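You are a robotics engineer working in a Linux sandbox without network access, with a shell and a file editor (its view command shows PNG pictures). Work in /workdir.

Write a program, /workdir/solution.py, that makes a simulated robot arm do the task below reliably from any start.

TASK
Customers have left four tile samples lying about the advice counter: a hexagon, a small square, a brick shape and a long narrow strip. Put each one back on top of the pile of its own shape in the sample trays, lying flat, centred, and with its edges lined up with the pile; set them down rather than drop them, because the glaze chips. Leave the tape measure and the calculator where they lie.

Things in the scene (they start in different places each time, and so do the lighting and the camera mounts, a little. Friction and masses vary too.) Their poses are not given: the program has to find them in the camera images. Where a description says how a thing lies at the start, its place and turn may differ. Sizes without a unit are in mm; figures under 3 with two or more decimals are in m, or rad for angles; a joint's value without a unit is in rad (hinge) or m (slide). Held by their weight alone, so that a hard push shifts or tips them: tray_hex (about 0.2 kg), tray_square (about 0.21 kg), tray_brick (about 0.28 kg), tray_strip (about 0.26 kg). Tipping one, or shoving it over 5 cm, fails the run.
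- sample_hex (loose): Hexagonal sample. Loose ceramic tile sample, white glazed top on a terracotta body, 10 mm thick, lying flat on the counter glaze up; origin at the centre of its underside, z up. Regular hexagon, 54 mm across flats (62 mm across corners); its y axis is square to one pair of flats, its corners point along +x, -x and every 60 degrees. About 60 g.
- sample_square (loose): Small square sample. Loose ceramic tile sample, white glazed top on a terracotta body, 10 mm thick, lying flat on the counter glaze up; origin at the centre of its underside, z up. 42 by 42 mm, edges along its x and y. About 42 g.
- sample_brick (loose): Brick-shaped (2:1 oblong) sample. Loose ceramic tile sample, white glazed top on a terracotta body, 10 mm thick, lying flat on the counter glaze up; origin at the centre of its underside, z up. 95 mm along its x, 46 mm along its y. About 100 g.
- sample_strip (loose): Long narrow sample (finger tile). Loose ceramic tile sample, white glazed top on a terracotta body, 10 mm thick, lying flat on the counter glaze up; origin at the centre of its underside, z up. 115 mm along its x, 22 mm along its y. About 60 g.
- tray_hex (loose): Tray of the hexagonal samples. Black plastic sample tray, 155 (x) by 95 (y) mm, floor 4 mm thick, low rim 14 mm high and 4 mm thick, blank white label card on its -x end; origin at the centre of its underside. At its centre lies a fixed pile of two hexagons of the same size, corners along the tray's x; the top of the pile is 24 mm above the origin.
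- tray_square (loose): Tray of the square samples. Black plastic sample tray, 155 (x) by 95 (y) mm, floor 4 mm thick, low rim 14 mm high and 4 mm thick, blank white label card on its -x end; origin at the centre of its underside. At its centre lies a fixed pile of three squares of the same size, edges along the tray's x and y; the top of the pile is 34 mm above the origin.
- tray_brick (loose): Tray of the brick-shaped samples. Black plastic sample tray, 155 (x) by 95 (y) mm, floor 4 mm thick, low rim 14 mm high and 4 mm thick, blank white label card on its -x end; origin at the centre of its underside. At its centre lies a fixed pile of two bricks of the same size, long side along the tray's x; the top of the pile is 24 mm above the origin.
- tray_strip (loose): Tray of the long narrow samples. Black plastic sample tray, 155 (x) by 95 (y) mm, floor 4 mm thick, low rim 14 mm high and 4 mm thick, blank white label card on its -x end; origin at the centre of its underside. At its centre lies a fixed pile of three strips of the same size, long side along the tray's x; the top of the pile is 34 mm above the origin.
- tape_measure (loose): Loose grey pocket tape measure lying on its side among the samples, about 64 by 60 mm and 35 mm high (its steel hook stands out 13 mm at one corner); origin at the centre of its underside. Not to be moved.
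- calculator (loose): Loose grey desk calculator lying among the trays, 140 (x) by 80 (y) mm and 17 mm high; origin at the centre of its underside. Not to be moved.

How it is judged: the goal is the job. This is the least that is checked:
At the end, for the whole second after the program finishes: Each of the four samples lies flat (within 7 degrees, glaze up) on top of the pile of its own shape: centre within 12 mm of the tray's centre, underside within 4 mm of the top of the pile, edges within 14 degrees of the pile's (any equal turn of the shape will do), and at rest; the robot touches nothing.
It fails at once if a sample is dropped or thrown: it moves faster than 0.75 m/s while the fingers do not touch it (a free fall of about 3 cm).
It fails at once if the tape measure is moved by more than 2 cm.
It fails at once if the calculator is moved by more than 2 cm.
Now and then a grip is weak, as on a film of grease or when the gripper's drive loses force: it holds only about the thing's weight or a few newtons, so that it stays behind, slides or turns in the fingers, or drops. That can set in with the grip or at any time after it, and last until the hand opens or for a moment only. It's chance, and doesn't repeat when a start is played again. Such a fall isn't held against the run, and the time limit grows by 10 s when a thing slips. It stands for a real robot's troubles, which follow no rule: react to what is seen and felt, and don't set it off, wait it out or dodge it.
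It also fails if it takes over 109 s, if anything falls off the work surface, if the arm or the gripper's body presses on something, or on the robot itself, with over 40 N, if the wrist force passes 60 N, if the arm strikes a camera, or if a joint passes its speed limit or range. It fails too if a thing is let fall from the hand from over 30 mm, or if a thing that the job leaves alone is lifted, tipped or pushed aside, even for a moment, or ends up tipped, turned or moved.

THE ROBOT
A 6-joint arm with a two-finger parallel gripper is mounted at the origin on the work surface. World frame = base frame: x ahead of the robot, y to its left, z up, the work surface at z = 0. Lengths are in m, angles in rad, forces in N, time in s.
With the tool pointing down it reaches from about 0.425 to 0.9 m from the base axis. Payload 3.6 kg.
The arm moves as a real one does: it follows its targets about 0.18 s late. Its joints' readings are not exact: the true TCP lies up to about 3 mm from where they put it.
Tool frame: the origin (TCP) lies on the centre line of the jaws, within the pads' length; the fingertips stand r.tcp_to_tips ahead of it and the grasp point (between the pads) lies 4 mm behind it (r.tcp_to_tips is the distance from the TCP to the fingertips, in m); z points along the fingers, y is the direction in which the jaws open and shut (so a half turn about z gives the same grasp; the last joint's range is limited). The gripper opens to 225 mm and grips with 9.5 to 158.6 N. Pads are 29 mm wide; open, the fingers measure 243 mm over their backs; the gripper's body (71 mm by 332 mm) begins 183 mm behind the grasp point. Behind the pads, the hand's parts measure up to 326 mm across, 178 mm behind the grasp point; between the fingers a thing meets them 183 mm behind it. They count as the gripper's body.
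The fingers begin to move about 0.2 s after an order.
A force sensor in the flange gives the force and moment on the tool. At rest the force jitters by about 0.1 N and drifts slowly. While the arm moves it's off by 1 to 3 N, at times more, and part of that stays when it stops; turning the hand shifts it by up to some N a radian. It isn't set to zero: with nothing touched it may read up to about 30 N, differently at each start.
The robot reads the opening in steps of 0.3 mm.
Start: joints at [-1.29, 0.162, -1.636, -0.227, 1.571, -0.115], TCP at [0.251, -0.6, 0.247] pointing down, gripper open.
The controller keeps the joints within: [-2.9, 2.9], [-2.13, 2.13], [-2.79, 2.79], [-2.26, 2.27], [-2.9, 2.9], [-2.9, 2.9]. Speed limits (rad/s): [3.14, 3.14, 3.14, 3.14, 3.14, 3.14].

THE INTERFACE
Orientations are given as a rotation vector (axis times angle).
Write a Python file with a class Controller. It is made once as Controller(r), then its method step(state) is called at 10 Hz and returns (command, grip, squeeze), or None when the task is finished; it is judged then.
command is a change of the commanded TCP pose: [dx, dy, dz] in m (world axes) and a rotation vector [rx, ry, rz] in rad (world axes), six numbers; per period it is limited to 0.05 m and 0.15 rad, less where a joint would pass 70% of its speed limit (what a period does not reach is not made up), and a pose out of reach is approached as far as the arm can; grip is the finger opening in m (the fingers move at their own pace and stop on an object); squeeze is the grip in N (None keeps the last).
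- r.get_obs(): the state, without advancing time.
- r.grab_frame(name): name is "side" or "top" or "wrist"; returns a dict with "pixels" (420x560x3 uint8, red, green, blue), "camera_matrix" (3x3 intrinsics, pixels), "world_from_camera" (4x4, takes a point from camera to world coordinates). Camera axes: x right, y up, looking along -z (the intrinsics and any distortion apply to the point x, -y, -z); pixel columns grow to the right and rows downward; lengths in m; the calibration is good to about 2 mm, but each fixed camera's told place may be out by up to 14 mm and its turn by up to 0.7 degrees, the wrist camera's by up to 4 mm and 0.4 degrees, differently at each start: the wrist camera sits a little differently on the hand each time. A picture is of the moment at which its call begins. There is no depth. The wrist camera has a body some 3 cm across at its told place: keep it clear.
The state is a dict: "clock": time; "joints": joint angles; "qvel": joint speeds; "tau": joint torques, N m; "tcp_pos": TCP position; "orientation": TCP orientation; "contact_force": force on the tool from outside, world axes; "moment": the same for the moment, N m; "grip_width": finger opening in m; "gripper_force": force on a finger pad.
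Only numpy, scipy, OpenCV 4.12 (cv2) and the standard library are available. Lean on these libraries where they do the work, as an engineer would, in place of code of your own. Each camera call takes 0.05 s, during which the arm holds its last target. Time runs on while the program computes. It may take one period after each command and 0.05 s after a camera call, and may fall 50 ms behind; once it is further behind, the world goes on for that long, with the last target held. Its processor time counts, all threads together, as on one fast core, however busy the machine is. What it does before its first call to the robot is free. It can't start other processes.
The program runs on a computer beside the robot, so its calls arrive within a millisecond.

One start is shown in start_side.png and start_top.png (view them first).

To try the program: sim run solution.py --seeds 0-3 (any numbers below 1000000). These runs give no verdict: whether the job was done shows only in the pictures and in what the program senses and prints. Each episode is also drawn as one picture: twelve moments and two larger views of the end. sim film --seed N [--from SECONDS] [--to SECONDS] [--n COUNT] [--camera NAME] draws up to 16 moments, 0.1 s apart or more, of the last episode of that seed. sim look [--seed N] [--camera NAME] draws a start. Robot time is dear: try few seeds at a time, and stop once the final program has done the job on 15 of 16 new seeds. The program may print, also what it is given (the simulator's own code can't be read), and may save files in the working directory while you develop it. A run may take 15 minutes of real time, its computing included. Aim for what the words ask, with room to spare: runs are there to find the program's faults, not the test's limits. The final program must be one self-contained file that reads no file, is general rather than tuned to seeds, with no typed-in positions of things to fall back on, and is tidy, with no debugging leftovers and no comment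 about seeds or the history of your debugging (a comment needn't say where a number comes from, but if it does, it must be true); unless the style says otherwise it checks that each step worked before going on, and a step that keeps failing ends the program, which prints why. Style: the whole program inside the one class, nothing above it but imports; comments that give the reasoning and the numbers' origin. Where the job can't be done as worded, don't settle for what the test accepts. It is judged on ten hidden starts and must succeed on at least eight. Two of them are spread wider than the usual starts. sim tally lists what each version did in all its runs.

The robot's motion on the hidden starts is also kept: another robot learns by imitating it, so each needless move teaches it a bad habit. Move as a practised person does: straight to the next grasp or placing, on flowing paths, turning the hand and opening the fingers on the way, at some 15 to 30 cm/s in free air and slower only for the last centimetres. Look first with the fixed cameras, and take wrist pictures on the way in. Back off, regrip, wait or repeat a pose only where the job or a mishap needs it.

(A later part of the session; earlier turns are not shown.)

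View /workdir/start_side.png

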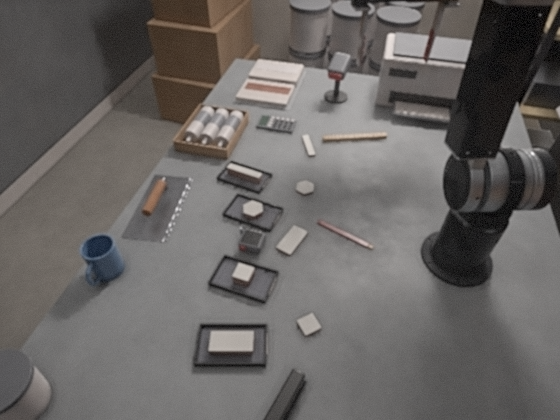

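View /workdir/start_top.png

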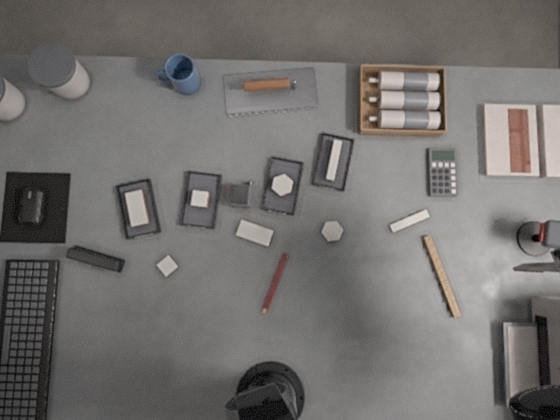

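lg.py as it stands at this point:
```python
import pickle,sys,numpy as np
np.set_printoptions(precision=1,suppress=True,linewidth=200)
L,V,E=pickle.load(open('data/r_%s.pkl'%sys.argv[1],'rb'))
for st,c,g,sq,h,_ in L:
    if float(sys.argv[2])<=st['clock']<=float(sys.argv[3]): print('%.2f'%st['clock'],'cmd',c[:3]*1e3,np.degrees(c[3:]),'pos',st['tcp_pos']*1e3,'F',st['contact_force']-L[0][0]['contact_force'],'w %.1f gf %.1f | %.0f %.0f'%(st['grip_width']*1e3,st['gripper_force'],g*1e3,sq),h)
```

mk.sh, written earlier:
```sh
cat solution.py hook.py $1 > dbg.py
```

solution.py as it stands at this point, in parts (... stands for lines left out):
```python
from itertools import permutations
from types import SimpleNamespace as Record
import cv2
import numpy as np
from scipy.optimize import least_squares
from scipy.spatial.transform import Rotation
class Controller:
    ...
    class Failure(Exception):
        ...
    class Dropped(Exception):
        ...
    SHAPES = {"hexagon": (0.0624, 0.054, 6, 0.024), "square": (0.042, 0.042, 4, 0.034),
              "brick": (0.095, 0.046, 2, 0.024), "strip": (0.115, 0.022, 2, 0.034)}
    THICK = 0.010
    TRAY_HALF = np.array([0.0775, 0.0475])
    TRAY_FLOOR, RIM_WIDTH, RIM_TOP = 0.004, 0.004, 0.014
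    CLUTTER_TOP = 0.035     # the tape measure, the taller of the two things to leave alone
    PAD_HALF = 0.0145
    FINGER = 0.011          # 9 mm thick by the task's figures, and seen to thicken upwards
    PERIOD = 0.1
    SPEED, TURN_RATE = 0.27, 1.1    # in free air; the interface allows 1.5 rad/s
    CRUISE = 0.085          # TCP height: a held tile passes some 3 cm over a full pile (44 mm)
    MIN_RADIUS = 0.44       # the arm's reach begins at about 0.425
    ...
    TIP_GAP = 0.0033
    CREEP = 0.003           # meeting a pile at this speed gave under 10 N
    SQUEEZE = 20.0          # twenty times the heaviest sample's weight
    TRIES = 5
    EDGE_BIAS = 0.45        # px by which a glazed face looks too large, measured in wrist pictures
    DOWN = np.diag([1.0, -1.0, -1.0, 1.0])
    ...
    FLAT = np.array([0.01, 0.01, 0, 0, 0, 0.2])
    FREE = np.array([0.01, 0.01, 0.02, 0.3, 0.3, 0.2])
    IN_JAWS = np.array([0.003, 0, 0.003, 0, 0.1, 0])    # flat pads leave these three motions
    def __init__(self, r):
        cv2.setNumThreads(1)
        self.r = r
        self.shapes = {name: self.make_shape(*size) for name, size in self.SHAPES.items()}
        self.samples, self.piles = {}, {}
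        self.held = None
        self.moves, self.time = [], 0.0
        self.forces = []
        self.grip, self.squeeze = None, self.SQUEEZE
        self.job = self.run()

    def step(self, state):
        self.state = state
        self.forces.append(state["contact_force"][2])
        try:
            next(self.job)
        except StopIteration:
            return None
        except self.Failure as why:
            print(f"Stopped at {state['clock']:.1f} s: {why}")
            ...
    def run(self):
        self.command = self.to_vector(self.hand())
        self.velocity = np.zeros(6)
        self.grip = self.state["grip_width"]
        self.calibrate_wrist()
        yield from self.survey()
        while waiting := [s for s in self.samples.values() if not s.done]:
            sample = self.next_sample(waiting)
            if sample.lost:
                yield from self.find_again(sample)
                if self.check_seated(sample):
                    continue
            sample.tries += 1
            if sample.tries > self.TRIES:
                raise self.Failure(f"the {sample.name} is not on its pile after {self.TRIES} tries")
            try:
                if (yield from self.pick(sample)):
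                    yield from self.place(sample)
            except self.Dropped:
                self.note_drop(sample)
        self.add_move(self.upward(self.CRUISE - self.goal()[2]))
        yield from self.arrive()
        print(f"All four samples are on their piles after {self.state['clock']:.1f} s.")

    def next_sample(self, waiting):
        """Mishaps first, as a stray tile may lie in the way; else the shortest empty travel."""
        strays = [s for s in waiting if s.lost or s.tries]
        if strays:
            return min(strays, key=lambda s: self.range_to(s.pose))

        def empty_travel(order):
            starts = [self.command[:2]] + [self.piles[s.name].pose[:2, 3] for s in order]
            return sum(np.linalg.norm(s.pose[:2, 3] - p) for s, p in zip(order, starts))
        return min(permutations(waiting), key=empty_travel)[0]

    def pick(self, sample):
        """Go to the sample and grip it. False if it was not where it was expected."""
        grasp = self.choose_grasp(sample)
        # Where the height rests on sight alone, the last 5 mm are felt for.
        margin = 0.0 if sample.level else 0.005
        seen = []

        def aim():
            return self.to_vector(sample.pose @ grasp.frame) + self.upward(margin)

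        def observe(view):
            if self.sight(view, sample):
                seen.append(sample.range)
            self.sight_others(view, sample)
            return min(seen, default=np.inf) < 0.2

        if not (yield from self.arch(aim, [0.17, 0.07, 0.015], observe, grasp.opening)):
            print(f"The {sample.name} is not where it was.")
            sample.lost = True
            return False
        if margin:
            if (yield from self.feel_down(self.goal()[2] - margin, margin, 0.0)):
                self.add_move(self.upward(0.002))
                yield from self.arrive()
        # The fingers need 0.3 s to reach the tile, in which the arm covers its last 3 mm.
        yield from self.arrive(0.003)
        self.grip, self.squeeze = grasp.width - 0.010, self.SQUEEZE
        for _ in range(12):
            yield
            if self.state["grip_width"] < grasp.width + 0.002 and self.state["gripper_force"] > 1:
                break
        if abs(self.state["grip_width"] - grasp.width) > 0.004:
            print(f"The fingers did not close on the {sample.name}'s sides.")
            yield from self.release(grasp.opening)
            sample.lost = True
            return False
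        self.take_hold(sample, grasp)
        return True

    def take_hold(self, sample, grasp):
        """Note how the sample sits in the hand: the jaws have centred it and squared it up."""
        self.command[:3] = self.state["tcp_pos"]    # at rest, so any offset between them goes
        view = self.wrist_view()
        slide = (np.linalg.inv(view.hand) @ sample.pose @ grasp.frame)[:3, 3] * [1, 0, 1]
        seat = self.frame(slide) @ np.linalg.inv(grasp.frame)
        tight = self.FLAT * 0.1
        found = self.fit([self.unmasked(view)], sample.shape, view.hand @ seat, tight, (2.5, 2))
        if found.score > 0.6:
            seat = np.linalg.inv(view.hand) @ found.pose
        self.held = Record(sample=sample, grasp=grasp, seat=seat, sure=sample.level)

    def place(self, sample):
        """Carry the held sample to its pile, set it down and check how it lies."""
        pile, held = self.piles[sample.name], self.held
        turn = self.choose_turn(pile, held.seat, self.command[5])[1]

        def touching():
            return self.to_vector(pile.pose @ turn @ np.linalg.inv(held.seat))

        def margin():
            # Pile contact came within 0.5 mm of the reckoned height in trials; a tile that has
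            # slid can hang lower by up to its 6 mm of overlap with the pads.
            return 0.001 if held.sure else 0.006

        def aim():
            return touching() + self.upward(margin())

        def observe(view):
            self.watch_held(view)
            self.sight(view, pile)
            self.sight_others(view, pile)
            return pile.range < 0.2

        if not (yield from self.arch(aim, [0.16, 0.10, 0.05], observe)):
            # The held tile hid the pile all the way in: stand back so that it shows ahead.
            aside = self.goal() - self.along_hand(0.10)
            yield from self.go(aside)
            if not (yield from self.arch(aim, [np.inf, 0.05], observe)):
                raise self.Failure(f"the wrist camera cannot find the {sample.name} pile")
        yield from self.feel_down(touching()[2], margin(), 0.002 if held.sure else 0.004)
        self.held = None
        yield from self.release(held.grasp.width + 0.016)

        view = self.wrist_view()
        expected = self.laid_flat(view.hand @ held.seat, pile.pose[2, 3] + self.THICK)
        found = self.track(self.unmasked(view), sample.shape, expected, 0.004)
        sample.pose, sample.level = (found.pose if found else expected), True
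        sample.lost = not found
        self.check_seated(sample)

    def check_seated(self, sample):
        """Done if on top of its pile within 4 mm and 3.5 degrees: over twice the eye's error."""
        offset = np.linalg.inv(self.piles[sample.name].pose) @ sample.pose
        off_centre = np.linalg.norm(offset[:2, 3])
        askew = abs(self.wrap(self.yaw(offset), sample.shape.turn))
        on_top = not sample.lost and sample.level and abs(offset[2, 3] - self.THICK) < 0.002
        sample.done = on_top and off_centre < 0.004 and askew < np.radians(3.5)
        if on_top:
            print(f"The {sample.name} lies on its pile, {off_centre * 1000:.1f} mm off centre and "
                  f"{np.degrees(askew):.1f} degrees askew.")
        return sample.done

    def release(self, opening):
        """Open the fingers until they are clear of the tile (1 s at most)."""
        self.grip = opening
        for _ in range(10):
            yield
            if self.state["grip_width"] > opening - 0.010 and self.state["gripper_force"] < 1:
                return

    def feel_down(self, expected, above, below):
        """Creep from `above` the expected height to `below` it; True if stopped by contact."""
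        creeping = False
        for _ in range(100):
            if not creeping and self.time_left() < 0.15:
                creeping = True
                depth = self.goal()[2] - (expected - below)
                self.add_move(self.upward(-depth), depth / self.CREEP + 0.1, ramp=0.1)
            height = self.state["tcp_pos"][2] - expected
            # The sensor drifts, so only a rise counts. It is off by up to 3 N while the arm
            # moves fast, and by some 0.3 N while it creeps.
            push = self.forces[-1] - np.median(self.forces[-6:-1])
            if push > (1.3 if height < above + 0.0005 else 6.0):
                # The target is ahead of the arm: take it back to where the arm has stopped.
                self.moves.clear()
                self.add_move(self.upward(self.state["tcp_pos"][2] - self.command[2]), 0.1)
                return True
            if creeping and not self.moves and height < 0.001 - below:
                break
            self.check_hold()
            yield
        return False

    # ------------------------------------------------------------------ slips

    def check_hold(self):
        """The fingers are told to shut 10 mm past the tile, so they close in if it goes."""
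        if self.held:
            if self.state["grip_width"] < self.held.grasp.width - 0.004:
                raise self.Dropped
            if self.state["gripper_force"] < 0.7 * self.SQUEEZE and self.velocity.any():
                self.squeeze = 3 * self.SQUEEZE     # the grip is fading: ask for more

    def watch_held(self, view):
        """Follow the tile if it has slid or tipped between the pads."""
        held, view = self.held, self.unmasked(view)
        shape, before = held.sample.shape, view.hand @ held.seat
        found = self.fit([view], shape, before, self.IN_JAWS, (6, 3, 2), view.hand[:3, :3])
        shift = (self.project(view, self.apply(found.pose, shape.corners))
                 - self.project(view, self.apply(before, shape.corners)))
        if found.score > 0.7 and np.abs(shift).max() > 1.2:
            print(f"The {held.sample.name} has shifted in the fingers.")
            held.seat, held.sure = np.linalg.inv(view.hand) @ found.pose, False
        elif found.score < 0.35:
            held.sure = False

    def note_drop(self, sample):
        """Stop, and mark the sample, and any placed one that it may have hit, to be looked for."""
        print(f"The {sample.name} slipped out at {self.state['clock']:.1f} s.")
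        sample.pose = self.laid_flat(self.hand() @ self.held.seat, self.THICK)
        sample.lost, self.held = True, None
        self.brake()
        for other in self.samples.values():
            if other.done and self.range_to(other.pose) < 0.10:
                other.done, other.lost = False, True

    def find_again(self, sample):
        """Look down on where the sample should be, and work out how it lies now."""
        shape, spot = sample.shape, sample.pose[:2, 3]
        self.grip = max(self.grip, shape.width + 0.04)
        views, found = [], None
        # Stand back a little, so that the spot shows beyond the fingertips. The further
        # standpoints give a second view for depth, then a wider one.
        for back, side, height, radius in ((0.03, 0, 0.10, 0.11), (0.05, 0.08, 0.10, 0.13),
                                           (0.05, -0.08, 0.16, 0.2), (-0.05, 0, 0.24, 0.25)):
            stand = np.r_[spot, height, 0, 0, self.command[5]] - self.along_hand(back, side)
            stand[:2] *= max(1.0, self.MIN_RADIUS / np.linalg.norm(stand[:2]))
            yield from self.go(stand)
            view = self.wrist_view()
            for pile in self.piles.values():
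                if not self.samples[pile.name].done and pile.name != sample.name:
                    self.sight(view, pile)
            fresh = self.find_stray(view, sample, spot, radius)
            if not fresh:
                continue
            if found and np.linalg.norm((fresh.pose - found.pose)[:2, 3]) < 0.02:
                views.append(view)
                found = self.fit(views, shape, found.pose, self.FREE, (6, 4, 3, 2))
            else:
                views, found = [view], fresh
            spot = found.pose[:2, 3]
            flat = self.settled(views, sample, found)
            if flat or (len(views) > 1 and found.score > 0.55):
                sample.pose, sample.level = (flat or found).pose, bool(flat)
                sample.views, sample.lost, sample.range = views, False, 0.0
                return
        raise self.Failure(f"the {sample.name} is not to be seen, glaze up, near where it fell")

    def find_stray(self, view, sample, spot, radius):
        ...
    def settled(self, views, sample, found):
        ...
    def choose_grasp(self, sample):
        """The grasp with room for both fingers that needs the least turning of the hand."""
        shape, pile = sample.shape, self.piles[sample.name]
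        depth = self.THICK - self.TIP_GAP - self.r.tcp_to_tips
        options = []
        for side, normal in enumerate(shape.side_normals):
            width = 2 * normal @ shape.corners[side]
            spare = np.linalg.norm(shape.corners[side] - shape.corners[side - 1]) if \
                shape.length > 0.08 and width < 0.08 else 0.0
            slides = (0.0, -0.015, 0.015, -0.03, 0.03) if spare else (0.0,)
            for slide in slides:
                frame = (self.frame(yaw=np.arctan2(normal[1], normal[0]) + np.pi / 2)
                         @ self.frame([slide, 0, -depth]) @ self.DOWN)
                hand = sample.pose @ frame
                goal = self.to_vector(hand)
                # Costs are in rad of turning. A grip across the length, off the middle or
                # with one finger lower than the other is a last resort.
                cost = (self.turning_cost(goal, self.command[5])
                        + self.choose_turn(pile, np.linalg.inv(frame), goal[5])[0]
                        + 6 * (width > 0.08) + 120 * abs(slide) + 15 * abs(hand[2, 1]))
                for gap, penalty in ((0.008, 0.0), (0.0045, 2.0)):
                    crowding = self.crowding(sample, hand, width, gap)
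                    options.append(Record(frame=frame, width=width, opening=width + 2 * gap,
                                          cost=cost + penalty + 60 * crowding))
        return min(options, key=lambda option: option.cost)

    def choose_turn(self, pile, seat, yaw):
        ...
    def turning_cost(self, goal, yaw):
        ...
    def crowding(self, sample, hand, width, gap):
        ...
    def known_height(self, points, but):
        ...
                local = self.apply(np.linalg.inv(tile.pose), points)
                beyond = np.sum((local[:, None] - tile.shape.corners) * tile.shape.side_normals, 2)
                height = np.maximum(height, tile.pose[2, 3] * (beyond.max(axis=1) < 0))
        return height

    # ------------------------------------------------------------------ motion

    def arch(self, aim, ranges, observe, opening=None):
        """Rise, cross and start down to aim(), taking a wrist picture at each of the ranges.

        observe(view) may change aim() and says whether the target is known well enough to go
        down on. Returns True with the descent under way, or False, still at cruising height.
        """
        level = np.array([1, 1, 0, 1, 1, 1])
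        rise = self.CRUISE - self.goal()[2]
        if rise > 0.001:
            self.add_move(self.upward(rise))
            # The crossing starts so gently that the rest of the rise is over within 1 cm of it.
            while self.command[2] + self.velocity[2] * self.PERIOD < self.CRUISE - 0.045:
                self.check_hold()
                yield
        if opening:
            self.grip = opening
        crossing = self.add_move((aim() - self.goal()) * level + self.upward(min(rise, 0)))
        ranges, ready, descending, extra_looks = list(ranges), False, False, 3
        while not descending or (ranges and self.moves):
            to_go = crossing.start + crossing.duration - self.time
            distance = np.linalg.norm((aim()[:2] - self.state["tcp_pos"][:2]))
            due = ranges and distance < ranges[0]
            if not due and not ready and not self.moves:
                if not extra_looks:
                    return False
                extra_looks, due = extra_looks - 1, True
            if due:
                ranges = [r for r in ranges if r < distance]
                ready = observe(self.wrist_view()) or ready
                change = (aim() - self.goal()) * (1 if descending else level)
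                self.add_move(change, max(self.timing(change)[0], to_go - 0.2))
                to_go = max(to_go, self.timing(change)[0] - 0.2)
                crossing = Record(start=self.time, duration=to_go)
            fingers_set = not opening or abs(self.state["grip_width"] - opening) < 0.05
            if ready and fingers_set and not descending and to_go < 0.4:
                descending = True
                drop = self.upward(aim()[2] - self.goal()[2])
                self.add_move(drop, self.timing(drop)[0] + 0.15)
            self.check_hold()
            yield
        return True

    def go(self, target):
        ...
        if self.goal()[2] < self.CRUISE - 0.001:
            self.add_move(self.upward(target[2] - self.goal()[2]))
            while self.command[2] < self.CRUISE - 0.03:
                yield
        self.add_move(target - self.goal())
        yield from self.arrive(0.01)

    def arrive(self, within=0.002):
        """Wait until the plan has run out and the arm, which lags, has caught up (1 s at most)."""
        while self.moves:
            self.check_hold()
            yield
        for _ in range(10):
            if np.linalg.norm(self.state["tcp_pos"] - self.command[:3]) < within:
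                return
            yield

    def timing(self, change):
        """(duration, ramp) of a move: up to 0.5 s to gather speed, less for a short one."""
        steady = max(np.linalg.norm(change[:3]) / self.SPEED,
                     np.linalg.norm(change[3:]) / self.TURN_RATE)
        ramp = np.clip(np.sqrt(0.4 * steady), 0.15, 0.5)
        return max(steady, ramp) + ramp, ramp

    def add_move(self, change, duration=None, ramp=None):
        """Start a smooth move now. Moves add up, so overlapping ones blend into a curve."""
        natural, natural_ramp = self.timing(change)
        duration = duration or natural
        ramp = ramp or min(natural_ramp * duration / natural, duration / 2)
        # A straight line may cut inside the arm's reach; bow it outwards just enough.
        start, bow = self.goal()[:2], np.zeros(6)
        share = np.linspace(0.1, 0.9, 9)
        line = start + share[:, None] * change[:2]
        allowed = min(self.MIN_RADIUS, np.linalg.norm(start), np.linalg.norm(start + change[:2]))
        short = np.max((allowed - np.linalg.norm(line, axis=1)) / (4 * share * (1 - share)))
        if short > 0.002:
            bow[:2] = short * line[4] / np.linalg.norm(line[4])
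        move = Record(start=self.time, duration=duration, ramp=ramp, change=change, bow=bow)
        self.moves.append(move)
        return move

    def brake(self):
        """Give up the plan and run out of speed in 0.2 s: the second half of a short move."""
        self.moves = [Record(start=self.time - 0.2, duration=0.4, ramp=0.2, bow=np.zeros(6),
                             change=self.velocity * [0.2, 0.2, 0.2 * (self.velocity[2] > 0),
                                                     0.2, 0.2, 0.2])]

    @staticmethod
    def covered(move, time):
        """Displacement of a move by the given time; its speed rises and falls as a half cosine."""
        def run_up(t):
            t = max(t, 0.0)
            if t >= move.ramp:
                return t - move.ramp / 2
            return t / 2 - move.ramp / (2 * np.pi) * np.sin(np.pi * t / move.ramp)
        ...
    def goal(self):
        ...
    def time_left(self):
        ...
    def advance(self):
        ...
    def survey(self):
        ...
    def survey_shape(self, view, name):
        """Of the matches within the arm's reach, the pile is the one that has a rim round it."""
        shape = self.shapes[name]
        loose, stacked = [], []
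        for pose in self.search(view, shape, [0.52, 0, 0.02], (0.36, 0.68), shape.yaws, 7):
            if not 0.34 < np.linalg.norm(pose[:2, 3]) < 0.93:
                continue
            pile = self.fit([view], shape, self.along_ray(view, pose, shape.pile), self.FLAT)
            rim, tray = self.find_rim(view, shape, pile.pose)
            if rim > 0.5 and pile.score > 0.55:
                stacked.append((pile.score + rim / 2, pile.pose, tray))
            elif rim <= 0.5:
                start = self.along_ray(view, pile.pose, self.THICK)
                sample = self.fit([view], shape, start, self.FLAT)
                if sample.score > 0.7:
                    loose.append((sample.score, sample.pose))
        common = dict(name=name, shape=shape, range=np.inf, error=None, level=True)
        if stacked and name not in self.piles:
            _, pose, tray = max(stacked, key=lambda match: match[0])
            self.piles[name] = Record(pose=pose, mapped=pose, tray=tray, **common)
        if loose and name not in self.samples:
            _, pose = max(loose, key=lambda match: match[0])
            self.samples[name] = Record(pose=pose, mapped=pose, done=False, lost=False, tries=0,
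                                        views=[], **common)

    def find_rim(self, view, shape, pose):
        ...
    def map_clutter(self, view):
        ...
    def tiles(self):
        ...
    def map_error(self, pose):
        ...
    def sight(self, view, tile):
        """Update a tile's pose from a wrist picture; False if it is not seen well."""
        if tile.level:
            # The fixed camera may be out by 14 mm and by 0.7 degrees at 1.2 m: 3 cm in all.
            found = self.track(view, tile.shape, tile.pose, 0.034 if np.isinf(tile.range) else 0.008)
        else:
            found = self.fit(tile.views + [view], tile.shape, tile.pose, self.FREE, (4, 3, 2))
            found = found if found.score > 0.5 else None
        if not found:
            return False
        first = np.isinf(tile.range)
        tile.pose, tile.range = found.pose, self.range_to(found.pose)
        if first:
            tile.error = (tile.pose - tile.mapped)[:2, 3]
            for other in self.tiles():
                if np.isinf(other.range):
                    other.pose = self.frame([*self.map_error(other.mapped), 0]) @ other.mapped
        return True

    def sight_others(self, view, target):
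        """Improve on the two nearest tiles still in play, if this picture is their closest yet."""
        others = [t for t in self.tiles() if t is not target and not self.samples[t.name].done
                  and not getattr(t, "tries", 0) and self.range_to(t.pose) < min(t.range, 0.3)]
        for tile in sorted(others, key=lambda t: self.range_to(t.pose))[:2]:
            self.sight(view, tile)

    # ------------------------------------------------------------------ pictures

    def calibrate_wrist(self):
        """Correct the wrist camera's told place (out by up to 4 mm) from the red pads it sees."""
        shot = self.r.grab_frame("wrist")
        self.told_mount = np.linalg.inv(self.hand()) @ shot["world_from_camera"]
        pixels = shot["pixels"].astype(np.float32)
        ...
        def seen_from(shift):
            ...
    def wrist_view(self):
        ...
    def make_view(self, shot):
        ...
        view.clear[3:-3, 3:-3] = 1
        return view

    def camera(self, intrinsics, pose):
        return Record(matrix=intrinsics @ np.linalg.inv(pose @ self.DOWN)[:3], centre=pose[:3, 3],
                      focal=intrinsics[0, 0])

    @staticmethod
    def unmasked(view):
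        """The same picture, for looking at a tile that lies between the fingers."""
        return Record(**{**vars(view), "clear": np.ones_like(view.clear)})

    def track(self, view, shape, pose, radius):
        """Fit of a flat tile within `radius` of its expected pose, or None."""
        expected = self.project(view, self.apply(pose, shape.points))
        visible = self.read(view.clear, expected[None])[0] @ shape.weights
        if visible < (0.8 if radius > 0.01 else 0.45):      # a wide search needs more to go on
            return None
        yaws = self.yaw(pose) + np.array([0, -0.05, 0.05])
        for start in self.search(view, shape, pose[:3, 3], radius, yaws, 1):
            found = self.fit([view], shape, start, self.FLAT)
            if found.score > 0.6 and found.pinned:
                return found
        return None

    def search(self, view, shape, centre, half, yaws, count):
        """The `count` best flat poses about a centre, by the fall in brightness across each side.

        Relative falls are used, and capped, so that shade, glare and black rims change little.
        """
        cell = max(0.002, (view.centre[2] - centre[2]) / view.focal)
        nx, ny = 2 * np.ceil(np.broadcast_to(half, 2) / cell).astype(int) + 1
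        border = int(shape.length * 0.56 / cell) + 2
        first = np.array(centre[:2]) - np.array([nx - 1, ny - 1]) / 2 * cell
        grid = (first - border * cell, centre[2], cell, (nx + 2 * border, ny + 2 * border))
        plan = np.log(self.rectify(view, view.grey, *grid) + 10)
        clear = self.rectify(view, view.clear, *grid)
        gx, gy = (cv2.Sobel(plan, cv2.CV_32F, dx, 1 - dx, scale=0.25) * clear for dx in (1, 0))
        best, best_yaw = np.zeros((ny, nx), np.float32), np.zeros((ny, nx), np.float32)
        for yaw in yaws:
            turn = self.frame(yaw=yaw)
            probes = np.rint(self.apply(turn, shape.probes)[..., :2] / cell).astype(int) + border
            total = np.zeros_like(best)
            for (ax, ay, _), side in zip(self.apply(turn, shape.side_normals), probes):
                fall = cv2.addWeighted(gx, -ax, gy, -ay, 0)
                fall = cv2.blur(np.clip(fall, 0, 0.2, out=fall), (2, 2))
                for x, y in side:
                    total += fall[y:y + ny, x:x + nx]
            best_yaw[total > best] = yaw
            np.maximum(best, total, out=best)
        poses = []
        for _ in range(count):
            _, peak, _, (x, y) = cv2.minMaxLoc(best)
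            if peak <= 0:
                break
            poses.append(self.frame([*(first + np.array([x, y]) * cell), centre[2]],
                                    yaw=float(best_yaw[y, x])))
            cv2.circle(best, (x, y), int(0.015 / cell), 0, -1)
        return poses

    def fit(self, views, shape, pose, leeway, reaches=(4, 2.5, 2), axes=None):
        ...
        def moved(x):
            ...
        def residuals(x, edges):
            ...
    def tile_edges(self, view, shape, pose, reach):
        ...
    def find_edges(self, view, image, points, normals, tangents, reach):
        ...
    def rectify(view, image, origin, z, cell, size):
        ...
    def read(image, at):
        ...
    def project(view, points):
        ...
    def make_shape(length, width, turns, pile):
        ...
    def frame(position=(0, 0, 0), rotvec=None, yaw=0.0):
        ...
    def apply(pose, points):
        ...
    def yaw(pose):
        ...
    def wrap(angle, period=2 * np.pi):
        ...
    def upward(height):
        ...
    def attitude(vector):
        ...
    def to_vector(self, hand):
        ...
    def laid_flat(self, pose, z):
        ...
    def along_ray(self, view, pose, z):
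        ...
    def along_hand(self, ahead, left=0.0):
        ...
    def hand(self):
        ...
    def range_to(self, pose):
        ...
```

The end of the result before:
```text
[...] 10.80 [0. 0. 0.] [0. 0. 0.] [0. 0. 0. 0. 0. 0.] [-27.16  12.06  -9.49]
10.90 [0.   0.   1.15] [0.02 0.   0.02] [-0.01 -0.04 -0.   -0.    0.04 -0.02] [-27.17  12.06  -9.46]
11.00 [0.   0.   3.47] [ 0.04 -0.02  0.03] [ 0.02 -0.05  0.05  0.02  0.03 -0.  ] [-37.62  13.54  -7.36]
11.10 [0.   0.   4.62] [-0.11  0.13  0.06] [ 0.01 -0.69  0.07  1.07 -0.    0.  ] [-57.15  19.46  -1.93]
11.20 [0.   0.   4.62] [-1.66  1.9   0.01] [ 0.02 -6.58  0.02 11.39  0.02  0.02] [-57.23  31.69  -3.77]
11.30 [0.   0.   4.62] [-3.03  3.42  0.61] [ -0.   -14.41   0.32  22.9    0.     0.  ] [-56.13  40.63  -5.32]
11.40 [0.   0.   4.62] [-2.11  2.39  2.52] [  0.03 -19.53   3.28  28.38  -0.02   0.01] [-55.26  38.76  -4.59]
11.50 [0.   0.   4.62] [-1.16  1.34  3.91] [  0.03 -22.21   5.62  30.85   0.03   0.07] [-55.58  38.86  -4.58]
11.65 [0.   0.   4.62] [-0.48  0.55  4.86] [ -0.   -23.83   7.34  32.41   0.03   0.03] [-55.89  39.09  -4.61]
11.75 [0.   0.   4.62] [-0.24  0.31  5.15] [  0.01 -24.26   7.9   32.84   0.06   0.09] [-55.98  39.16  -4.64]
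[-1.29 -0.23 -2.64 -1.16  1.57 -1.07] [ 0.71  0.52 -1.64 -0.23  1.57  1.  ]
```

```bash
cd /workdir; cat > ed.py <<'E'
def edit(pairs):
    t=open('solution.py').read()
    for a,b in pairs:
        if isinstance(a,tuple):
            i=t.index(a[0]);j=t.index(a[1],i);t=t[:i]+b+t[j:]
        else:
            assert t.count(a)==1,(t.count(a),a);t=t.replace(a,b)
    open('solution.py','w').write(t)
E
python3 - <<'E'
from ed import edit
edit([
("""            except self.Dropped:
                self.note_drop(sample)""","""            except self.Dropped:
                self.note_drop(sample)
                yield"""),
("""        strays = [s for s in waiting if s.lost or s.tries]
        if strays:
            return min(strays, key=lambda s: self.range_to(s.pose))
""","""        strays = [s for s in waiting if s.lost or s.tries]
        if strays:
            return min(strays, key=lambda s: (s.placed, self.range_to(s.pose)))
"""),
("""        if not (yield from self.arch(aim, [0.17, 0.07, 0.015], observe, grasp.opening)):
""","""        # The arm swerves by some 3 mm as it starts down; in a tight spot let that die away.
        ease = 0.012 if grasp.tight else 0.0
        if not (yield from self.arch(aim, [0.19, 0.11, 0.035], observe, ease, grasp.opening)):
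"""),
(("""        if margin:
            if""","""        # The fingers need"""),"""        if margin and (yield from self.feel_down(self.goal()[2] - margin, margin, 0.0)):
            self.add_move(self.upward(0.003), 0.1)
"""),
("""        self.held = Record(sample=sample, grasp=grasp, seat=seat, sure=sample.level)
""","""        width = self.state["grip_width"]
        self.held = Record(sample=sample, seat=seat, width=width, sure=sample.level)
        # Shut only just past the tile: should it slip out, the tips will not close over it.
        self.grip = width - 0.0015
"""),
("[0.16, 0.10, 0.05], observe)):","[0.16, 0.10, 0.05], observe, 0.005)):"),
("[np.inf, 0.05], observe)):","[np.inf, 0.05], observe, 0.005)):"),
(("""        self.held = None
        yield from self.release(held""","""    def check_seated"""),"""        self.held = None
        yield from self.release(held.width + 0.022)

        view = self.unmasked(self.wrist_view())
        expected = self.laid_flat(view.hand @ held.seat, pile.pose[2, 3] + self.THICK)
        found = self.track(view, sample.shape, expected, 0.004)
        sample.pose, sample.level, sample.lost = (found.pose if found else expected), True, True
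        if found:
            # The bare pile has the same outline, but being 10 mm lower it looks 3% smaller.
            sized = self.fit([view], sample.shape, found.pose, self.FLAT + self.upward(0.02))
            sample.lost = sized.pose[2, 3] < expected[2, 3] - 0.006
        if not self.check_seated(sample):
            pile.range = np.inf     # whatever went wrong may have nudged the tray

"""),
("""        if on_top:
            print""","""        sample.placed |= sample.done
        if on_top:
            print"""),
("self.state[\"grip_width\"] > opening - 0.010 and","self.state[\"grip_width\"] > opening - 0.015 and"),
("""            height = self.state["tcp_pos"][2] - expected
""","""            self.check_hold()
            height = self.state["tcp_pos"][2] - expected
"""),
("""                break
            self.check_hold()
            yield
        return False""","""                break
            yield
        return False"""),
(("""    def check_hold(self):""","""    def watch_held"""),'''    def check_hold(self):
        """Fingers that close in by three steps of their reading have lost the tile."""
        if self.held:
            if self.state["grip_width"] < self.held.width - 0.0007:
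                raise self.Dropped
            if self.state["gripper_force"] < 0.7 * self.SQUEEZE:
                self.squeeze = 2 * self.SQUEEZE     # the grip is fading: ask for more

'''),
("""        elif found.score < 0.35:
            held.sure = False
""","""        elif found.score < 0.35:
            if self.state["gripper_force"] < 1:
                raise self.Dropped
            held.sure = False
"""),
(("""    def note_drop(self""","""    def find_again"""),'''    def note_drop(self, sample):
        """Stop short of the fallen tile, and put in doubt whatever it may have hit."""
        print(f"The {sample.name} slipped out at {self.state['clock']:.1f} s.")
        sample.pose = self.laid_flat(self.hand() @ self.held.seat, self.THICK)
        self.grip = self.held.width + 0.006
        sample.lost, self.held = True, None
        self.brake()
        for name, pile in self.piles.items():
            if self.range_to(pile.pose) < 0.11:
                pile.range = np.inf
                if self.samples[name].done:
                    self.samples[name].done, self.samples[name].lost = False, True

'''),
("""        self.grip = max(self.grip, shape.width + 0.04)
""",""),
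("""            yield from self.go(stand)
            view = self.wrist_view()
            for pile in self.piles.values():
                if not self.samples[pile.name].done and pile.name != sample.name:
                    self.sight(view, pile)
""","""            yield from self.go(stand, shape.width + 0.04)
            view = self.wrist_view()
            self.sight_others(view, sample)
"""),
(("""            spare = np""","""            for slide in slides"""),"""            long_side = shape.side_lengths[side] > 0.08
            slides = (0.0, -0.015, 0.015, -0.03, 0.03) if long_side else (0.0,)
"""),
("""                for gap, penalty in ((0.008, 0.0), (0.0045, 2.0)):
""","""                for gap, tight in ((0.008, False), (0.0045, True)):
"""),
("cost=cost + penalty + 60 * crowding))","tight=tight, cost=cost + 2 * tight + 60 * crowding))"),
(("""    def arch(self""","""    def arrive"""),'''    def arch(self, aim, ranges, observe, ease, opening=None):
        """Rise, cross and start down to aim(), taking a wrist picture at each of the ranges.

        observe(view) may change aim() and says whether the target is known well enough to go
        down on. The last `ease` of the descent is slow. Returns True with the descent under
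        way, or False, still at cruising height.
        """
        level = np.array([1, 1, 0, 1, 1, 1])
        yield from self.lift_off(self.CRUISE)
        risen = self.time + self.time_left()
        self.grip = opening or self.grip
        change = (aim() - self.goal()) * level + self.upward(self.CRUISE - self.goal()[2])
        across = self.time + self.add_move(change)
        ranges, ready, descending, extra_looks = list(ranges), False, False, 3
        while not descending or (ranges and self.time < across + 0.2):
            self.check_hold()
            distance = np.linalg.norm(aim()[:2] - self.state["tcp_pos"][:2])
            due = ranges and distance < ranges[0]
            if not due and not ready and not self.moves:
                if not extra_looks:
                    return False
                extra_looks, due = extra_looks - 1, True
            if due:
                ranges = [r for r in ranges if r < distance]
                ready = observe(self.wrist_view()) or ready
                change = (aim() - self.goal()) * (1 if descending else level)
                duration = max(self.timing(change)[0], across - self.time - 0.2)
                across = max(across, self.time + self.add_move(change, duration))
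            # Begun 0.55 s before the crossing ends, the descent is within 7 mm of the vertical
            # by the time the fingertips are as low as the tape measure.
            fingers_set = not opening or abs(self.state["grip_width"] - opening) < 0.04
            if ready and fingers_set and not descending and self.time > max(risen, across - 0.55):
                descending = True
                drop = self.upward(aim()[2] + ease - self.goal()[2])
                duration = self.add_move(drop, self.timing(drop)[0] + 0.1)
                if ease:
                    self.add_move(self.upward(-ease), 0.3 + 40 * ease, delay=duration - 0.25)
            yield
        return True

    def lift_off(self, height):
        """Start up to a height, and wait until sideways motion can blend in safely."""
        start = self.state["tcp_pos"][2]
        if self.goal()[2] < height - 0.001:
            self.add_move(self.upward(height - self.goal()[2]))
        # A crossing starts so gently that the rise gains another 3 cm within its first 1 cm.
        while self.moves and self.command[2] < min(start + 0.025, self.CRUISE - 0.01):
            self.check_hold()
            yield

    def go(self, target, opening=None):
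        """Move to a pose in free air and wait until the arm is there."""
        yield from self.lift_off(target[2])
        self.grip = opening or self.grip
        self.add_move(target - self.goal())
        yield from self.arrive(0.01)

'''),
("""    def add_move(self, change, duration=None, ramp=None):
        \"\"\"Start a smooth move now. Moves add up, so overlapping ones blend into a curve.\"\"\"""",
"""    def add_move(self, change, duration=None, ramp=None, delay=0.0):
        \"\"\"Plan a smooth move and give its duration. Moves add up, so they blend into a curve.\"\"\""""),
(("""        move = Record(start=self.time, duration""","""    @staticmethod
    def covered"""),'''        self.moves.append(Record(start=self.time + delay, duration=duration, ramp=ramp,
                                 change=change, bow=bow))
        return duration

    def brake(self):
        """Give up the plan: run out of speed in 0.2 s, as the second half of a short move does."""
        coast = 0.2 * self.velocity
        coast[2] = max(coast[2], 0.0)
        self.moves = [Record(start=self.time - 0.2, duration=0.4, ramp=0.2, change=coast,
                             bow=np.zeros(6))]
        # On the way down the target is up to 3 cm below the arm: snatch it back above.
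        behind = self.state["tcp_pos"][2] - self.command[2]
        if behind > 0 and self.command[2] < self.CRUISE - 0.005:
            self.add_move(self.upward(behind + 0.010), 0.1)

'''),
("done=False, lost=False, tries=0,\n                                        views=[], **common)","done=False, placed=False,\n                                        lost=False, tries=0, views=[], **common)"),
(("""        first = np.isinf(tile.range)""","""    # ------------------------------------------------------------------ pictures"""),'''        tile.pose, tile.range = found.pose, self.range_to(found.pose)
        if tile.mapped is not None and tile.error is None:
            tile.error = (tile.pose - tile.mapped)[:2, 3]
            for other in self.tiles():
                if other.mapped is not None and other.error is None:
                    other.pose = self.frame([*self.map_error(other.mapped), 0]) @ other.mapped
        return True

    def sight_others(self, view, target):
        """Improve on the untouched samples and bare piles of which this is the closest view."""
        moved = [s for s in self.samples.values() if s.tries or s.lost]
        lying = [s for s in moved if not self.held or s is not self.held.sample]
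        for tile in self.tiles():
            covered = any(np.linalg.norm((s.pose - tile.pose)[:2, 3]) < 0.09 for s in lying)
            if (not covered and all(tile is not other for other in [target, *moved])
                    and self.range_to(tile.pose) < min(tile.range, 0.3)):
                self.sight(view, tile)

'''),
("""sample.views, sample.lost, sample.range = views, False, 0.0
""","""sample.views, sample.lost, sample.range = views, False, 0.0
                sample.mapped = sample.mapped if sample.error is not None else None
"""),
(("""        if visible < (0.8 if""","""    def search(self"""),'''        if visible < 0.4:
            return None
        wide = radius > 0.01    # with more room for a false match, ask for more to go on
        yaws = self.yaw(pose) + np.array([0, -0.05, 0.05])
        for start in self.search(view, shape, pose[:3, 3], radius, yaws, 1):
            found = self.fit([view], shape, start, self.FLAT)
            if found.pinned and found.score > 0.6 + 0.15 * wide and found.visible > 0.4 + 0.2 * wide:
                return found
        return None

'''),
])
E
sh mk.sh; sim run dbg.py --seeds 1-4
```

```text
seed 1: ran (30.62 s, 0.42 s of it while the program computed)
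  peaks (forces smoothed over 0.04 s; joint_speed as a share of its limit): {'wrist_N': 10.49, 'joint_speed': 0.31}
  printed:
    id 33906
    The brick lies on its pile, 0.8 mm off centre and 0.1 degrees askew.
    The square lies on its pile, 1.2 mm off centre and 0.3 degrees askew.
    The strip lies on its pile, 1.1 mm off centre and 0.5 degrees askew.
    The hexagon lies on its pile, 0.9 mm off centre and 0.0 degrees askew.
    All four samples are on their piles after 29.3 s.
seed 2: ran (29.82 s, 0.42 s of it while the program computed)
  peaks (forces smoothed over 0.04 s; joint_speed as a share of its limit): {'wrist_N': 7.56, 'joint_speed': 0.43}
  printed:
    id 35751
    The strip lies on its pile, 2.3 mm off centre and 0.2 degrees askew.
    The brick lies on its pile, 0.8 mm off centre and 0.1 degrees askew.
    The hexagon lies on its pile, 0.7 mm off centre and 0.7 degrees askew.
    The square lies on its pile, 1.5 mm off centre and 0.4 degrees askew.
    All four samples are on their piles after 28.5 s.
seed 3: ran (31.09 s, 0.39 s of it while the program computed)
  peaks (forces smoothed over 0.04 s; joint_speed as a share of its limit): {'wrist_N': 10.31, 'joint_speed': 0.31}
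  printed:
    id 36961
    The brick lies on its pile, 0.6 mm off centre and 0.0 degrees askew.
    The square lies on its pile, 1.8 mm off centre and 0.5 degrees askew.
    The hexagon lies on its pile, 0.6 mm off centre and 0.4 degrees askew.
    The strip lies on its pile, 1.8 mm off centre and 0.2 degrees askew.
    All four samples are on their piles after 29.8 s.
seed 4: ran (31.29 s, 0.39 s of it while the program computed)
  peaks (forces smoothed over 0.04 s; joint_speed as a share of its limit): {'wrist_N': 6.16, 'joint_speed': 0.45}
  printed:
    id 34176
    The square lies on its pile, 0.9 mm off centre and 0.3 degrees askew.
    The strip lies on its pile, 0.4 mm off centre and 0.2 degrees askew.
    The brick lies on its pile, 0.4 mm off centre and 0.0 degrees askew.
    The hexagon lies on its pile, 0.5 mm off centre and 0.0 degrees askew.
    All four samples are on their piles after 30.0 s.
seed 1 drawn, picture: /workdir/pics/film_26_1.png
seed 2 drawn, picture: /workdir/pics/film_26_2.png
seed 3 drawn, picture: /workdir/pics/film_26_3.png
seed 4 drawn, picture: /workdir/pics/film_26_4.png
4 run
```

```bash
cd /workdir; python3 an.py 35751; python3 lg.py 35751 3 8.2
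```

View /workdir/pics/plot.png

```text
1.62 strip S True range 190 [-16.   -1.8   0. ] 0.6
1.97 strip S True range 109 [1.2 0.1 0. ] 0.0
1.97 square S True range 235 [-0.2 -0.9  0. ] 0.3
1.97 square P False range 263 [0. 0. 0.] 0.0
2.42 strip S True range 26 [1.5 0.2 0. ] 0.1
2.42 square S True range 150 [1.4 0.  0. ] -0.0
2.42 brick S True range 248 [-0.7  0.7  0. ] 0.7
2.42 square P False range 239 [0. 0. 0.] 0.0
5.02 strip P True range 145 [0.9 0.2 0. ] 0.6
5.02 hexagon S False range 273 [0. 0. 0.] 0.0
5.02 square S False range 139 [0. 0. 0.] 0.0
5.02 brick S True range 88 [ 2.7 -1.4  0. ] -0.1
5.02 hexagon P False range 285 [0. 0. 0.] 0.0
5.02 square P True range 141 [3.1 1.6 0. ] 0.2
5.27 strip P True range 89 [ 0.2 -0.4  0. ] 0.1
5.27 hexagon S True range 260 [ 1.5 -4.7  0. ] 1.0
5.27 hexagon P True range 239 [-1.6 -0.8  0. ] -0.5
5.52 strip P True range 38 [-0.1 -0.4  0. ] 0.3
5.52 hexagon S True range 254 [ 0.4 -0.5  0. ] 0.3
5.52 hexagon P True range 205 [ 0.4 -0.5  0. ] 0.2
8.02 brick S False range 140 [0. 0. 0.] 0.0
8.02 hexagon P True range 185 [-0.4 -0.1  0. ] -0.3
8.87 brick S True range 100 [-0.1 -1.1  0. ] 0.3
8.87 hexagon S True range 227 [-1.6  0.1  0. ] 0.1
8.87 hexagon P True range 181 [-1.1  0.9  0. ] 0.4
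9.52 brick S True range 27 [-0.2  1.7  0. ] -0.2
9.52 hexagon S True range 189 [-0.3  1.7  0. ] 0.1
12.52 brick P True range 135 [ 0.2 -0.6  0. ] 0.2
12.52 hexagon S False range 87 [0. 0. 0.] 0.0
12.52 hexagon P True range 111 [3.1 1.8 0. ] -0.2
12.67 brick P True range 100 [-0.  -0.2  0. ] -0.0
12.67 hexagon S False range 114 [0. 0. 0.] 0.0
13.02 brick P True range 33 [ 0.  -0.2  0. ] 0.2
13.02 hexagon S False range 174 [0. 0. 0.] 0.0
15.42 hexagon S False range 180 [0. 0. 0.] 0.0
15.77 hexagon S False range 109 [0. 0. 0.] 0.0
16.22 hexagon S True range 20 [2.3 0.6 0. ] -0.4
18.42 hexagon P True range 157 [-0.5 -0.4  0. ] 0.1
18.87 hexagon P True range 83 [ 0.6 -0.9  0. ] -0.2
19.12 hexagon P True range 40 [ 0.1 -0.3  0. ] -0.3
22.12 square S False range 182 [0. 0. 0.] 0.0
22.47 square S True range 100 [ 1.8 -1.3  0. ] -0.1
22.82 square S True range 27 [-0.5  0.7  0. ] 0.0
25.12 square P True range 160 [-0.9 -0.9  0. ] -0.0
25.47 square P True range 79 [ 0.2 -0.3  0. ] 0.1
25.62 square P True range 47 [-0.2 -0.2  0. ] 0.1
cpu max [0.033, 0.038, 0.043, 0.539]
3.07 cmd [ 367.2 -268.9   11.3] [-0.   0.  10.7] pos [ 367.6 -270.6   14.5] F [-0.6  2.2  0.3] w 37.9 gf 0.0 | 38 20 False
3.17 cmd [ 367.2 -268.9   11.3] [-0.   0.  10.7] pos [ 367.4 -270.1   13.3] F [-0.1  2.2  0.5] w 37.9 gf 0.0 | 12 20 False
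3.27 cmd [ 367.2 -268.9   11.3] [-0.   0.  10.7] pos [ 367.3 -269.8   12.6] F [-0.5  1.9  0.6] w 37.9 gf 0.0 | 12 20 False
3.37 cmd [ 367.2 -268.9   11.3] [-0.   0.  10.7] pos [ 367.2 -269.6   12.2] F [-0.2  2.   0.7] w 37.9 gf 0.0 | 12 20 False
3.47 cmd [ 367.2 -268.9   11.3] [-0.   0.  10.7] pos [ 367.1 -269.5   12. ] F [0.1 2.1 0.5] w 29.6 gf 0.0 | 12 20 False
3.57 cmd [ 367.  -269.4   13.5] [-0.   0.  10.7] pos [ 367.  -269.4   11.9] F [-0.5  1.7  2.5] w 21.6 gf 20.0 | 20 20 True
3.72 cmd [ 367.  -269.4   23.2] [-0.   0.  10.7] pos [ 367.1 -269.4   11.9] F [-0.6  1.7  3.5] w 21.6 gf 20.0 | 20 20 True
3.82 cmd [ 367.  -269.4   42. ] [-0.   0.  10.7] pos [ 366.9 -269.1   12. ] F [1.3 0.7 0.4] w 21.6 gf 20.0 | 20 20 True
3.92 cmd [ 367.8 -269.1   63.6] [-0.  -0.  10.7] pos [ 363.7 -265.5   14.6] F [-1.4  3.7 -3.9] w 21.6 gf 20.0 | 20 20 True
4.02 cmd [ 373.1 -267.    79.1] [-0.  -0.  10.5] pos [ 363.5 -265.3   26.8] F [-0.1  2.9 -3.5] w 21.6 gf 20.0 | 20 20 True
4.12 cmd [ 385.7 -261.9   84.7] [-0.  -0.  10.2] pos [ 364.9 -265.6   44.2] F [-2.   1.   0.3] w 21.6 gf 20.0 | 20 20 True
4.22 cmd [ 405.4 -254.    85. ] [-0.  -0.   9.8] pos [ 368.9 -264.7   60.9] F [-2.   1.8  1.3] w 21.6 gf 20.0 | 20 20 True
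4.32 cmd [ 429.7 -244.2   85. ] [-0.  -0.   9.2] pos [ 377.5 -261.4   71.8] F [-2.4  1.5  1.8] w 21.6 gf 20.0 | 20 20 True
4.42 cmd [ 454.7 -234.2   85. ] [-0.  -0.   8.6] pos [ 392.8 -256.1   78.9] F [-4.4  0.7  0.9] w 21.6 gf 20.0 | 20 20 True
4.52 cmd [ 479.8 -224.1   85. ] [-0.  -0.   8.1] pos [ 413.2 -248.6   82.1] F [-3.3  2.1  2.2] w 21.6 gf 20.0 | 20 20 True
4.62 cmd [ 504.8 -214.1   85. ] [-0.  -0.   7.5] pos [ 436.2 -239.5   82.9] F [-1.1  0.7  1.8] w 21.6 gf 20.0 | 20 20 True
4.72 cmd [ 529.9 -204.    85. ] [-0.  -0.   6.9] pos [ 460.6 -229.8   83.2] F [0.1 1.  1.6] w 21.6 gf 20.0 | 20 20 True
4.82 cmd [ 555.  -193.9   85. ] [-0.  -0.   6.3] pos [ 485.4 -219.9   83.3] F [ 0.4  3.8 -0.7] w 21.6 gf 20.0 | 20 20 True
4.92 cmd [ 580.  -183.9   85. ] [-0.  -0.   5.7] pos [ 510.3 -210.    83.3] F [-1.   0.9 -1.4] w 21.6 gf 20.0 | 20 20 True
5.02 cmd [ 605.1 -173.8   85. ] [-0.  -0.   5.2] pos [ 535.3 -200.    83.3] F [-1.7  1.6 -1.6] w 21.6 gf 20.0 | 20 20 True
5.17 cmd [ 630.  -163.9   83.7] [-0.  -0.   4.9] pos [ 567.9 -186.8   83.3] F [-2.2  1.2 -1.2] w 21.6 gf 20.0 | 20 20 True
5.27 cmd [ 650.9 -155.6   76.7] [-0.  -0.   4.6] pos [ 588.3 -178.5   83.1] F [-0.9  2.   0.2] w 21.6 gf 20.0 | 20 20 True
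5.42 cmd [ 664.6 -150.4   65. ] [-0.  -0.   4.4] pos [ 618.4 -166.6   82. ] F [-2.3  3.2  0.7] w 21.6 gf 20.0 | 20 20 True
5.52 cmd [ 670.7 -148.1   55.1] [-0.  -0.   4.4] pos [ 635.9 -159.8   78.1] F [-1.3  1.8  2.6] w 21.6 gf 20.0 | 20 20 True
5.67 cmd [ 671.8 -147.9   50.4] [-0.  -0.   4.5] pos [ 652.8 -150.7   65. ] F [-0.2  2.5 -2.5] w 21.6 gf 20.0 | 20 20 True
5.77 cmd [ 671.8 -148.    48.3] [-0.  -0.   4.6] pos [ 662.1 -148.5   58.7] F [1.1 1.6 0.6] w 21.6 gf 20.0 | 20 20 True
5.87 cmd [ 671.8 -148.    47.1] [-0.  -0.   4.6] pos [ 667.4 -147.5   53.2] F [-0.1  1.  -0.9] w 21.6 gf 20.0 | 20 20 True
5.97 cmd [ 671.8 -148.    46.8] [-0.  -0.   4.6] pos [ 669.8 -147.4   49.7] F [-0.7  2.5 -0.6] w 21.6 gf 20.0 | 20 20 True
6.07 cmd [ 671.8 -148.    46.5] [-0.  -0.   4.6] pos [ 671.  -147.4   48. ] F [-0.8  2.3 -0.1] w 21.6 gf 20.0 | 20 20 True
6.17 cmd [ 671.8 -148.    46.2] [-0.  -0.   4.6] pos [ 671.7 -147.5   47.2] F [-0.4  2.2 -0.1] w 21.6 gf 20.0 | 20 20 True
6.27 cmd [ 671.8 -148.    45.9] [-0.  -0.   4.6] pos [ 672.  -147.6   46.9] F [-0.2  1.7 -0.1] w 21.6 gf 20.0 | 20 20 True
6.37 cmd [ 671.8 -148.    45.6] [-0.  -0.   4.6] pos [ 672.3 -147.7   46.7] F [-0.3  2.2 -0.1] w 21.6 gf 20.0 | 20 20 True
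6.47 cmd [ 671.8 -148.    45.3] [-0.  -0.   4.6] pos [ 672.5 -147.7   46.5] F [-0.4  2.1 -0. ] w 21.6 gf 20.0 | 20 20 True
6.57 cmd [ 671.8 -148.    45. ] [-0.  -0.   4.6] pos [ 672.7 -147.7   46.3] F [-0.5  2.1 -0.3] w 21.6 gf 20.0 | 20 20 True
6.67 cmd [ 671.8 -148.    44.7] [-0.  -0.   4.6] pos [ 672.8 -147.8   46.1] F [-0.8  1.9 -0.3] w 21.6 gf 20.0 | 20 20 True
6.77 cmd [ 671.8 -148.    44.4] [-0.  -0.   4.6] pos [ 673.  -147.8   45.9] F [-0.2  2.2 -0.4] w 21.6 gf 20.0 | 20 20 True
6.87 cmd [ 671.8 -148.    44.1] [-0.  -0.   4.6] pos [ 673.2 -147.9   45.7] F [-0.3  2.   0.1] w 21.6 gf 20.0 | 20 20 True
6.97 cmd [ 671.8 -148.    43.9] [-0.  -0.   4.6] pos [ 673.4 -148.    45.6] F [-0.5  2.1 -0.2] w 21.6 gf 20.0 | 20 20 True
7.07 cmd [ 671.8 -148.    43.9] [-0.  -0.   4.6] pos [ 673.6 -148.    45.5] F [-0.5  2.   0. ] w 21.6 gf 20.0 | 20 20 True
7.17 cmd [ 671.8 -148.    43.9] [-0.  -0.   4.6] pos [ 673.7 -148.1   45.4] F [-0.6  2.1  0.3] w 21.6 gf 20.0 | 20 20 True
7.27 cmd [ 671.8 -148.    43.9] [-0.  -0.   4.6] pos [ 673.8 -148.1   45.4] F [-0.8  2.2  0.7] w 21.6 gf 20.0 | 20 20 True
7.37 cmd [ 671.8 -148.    45.2] [-0.  -0.   4.6] pos [ 673.7 -148.1   45.2] F [0.1 2.2 3.5] w 21.6 gf 20.0 | 44 20 False
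7.47 cmd [ 671.8 -148.    45.2] [-0.  -0.   4.6] pos [ 673.6 -148.1   45.2] F [0.  2.4 7.4] w 21.6 gf 20.0 | 44 20 False
7.57 cmd [ 671.8 -148.    45.2] [-0.  -0.   4.6] pos [ 673.7 -148.1   45.2] F [-0.   2.4  7.5] w 21.6 gf 20.0 | 44 20 False
7.67 cmd [ 671.8 -148.    47.3] [-0.  -0.   4.6] pos [ 673.5 -148.    45.1] F [-0.   2.1  0.9] w 29.9 gf 0.0 | 44 20 False
7.82 cmd [ 671.8 -148.    58.3] [-0.  -0.   4.6] pos [ 673.5 -148.    45.1] F [-0.6  2.3  0. ] w 42.7 gf 0.0 | 44 20 False
7.92 cmd [ 671.8 -148.    74.1] [-0.  -0.   4.6] pos [ 671.5 -147.3   44. ] F [-0.1  1.3 -1.9] w 43.5 gf 0.0 | 44 20 False
8.02 cmd [ 671.4 -147.9   83.7] [-0.  -0.   4.8] pos [ 667.1 -145.8   46.7] F [-1.8  2.3 -3.4] w 43.5 gf 0.0 | 62 20 False
8.17 cmd [ 668.8 -147.3   85. ] [-0.  -0.   6.1] pos [ 669.4 -146.6   65.1] F [0.4 0.8 1. ] w 43.5 gf 0.0 | 62 20 False
```

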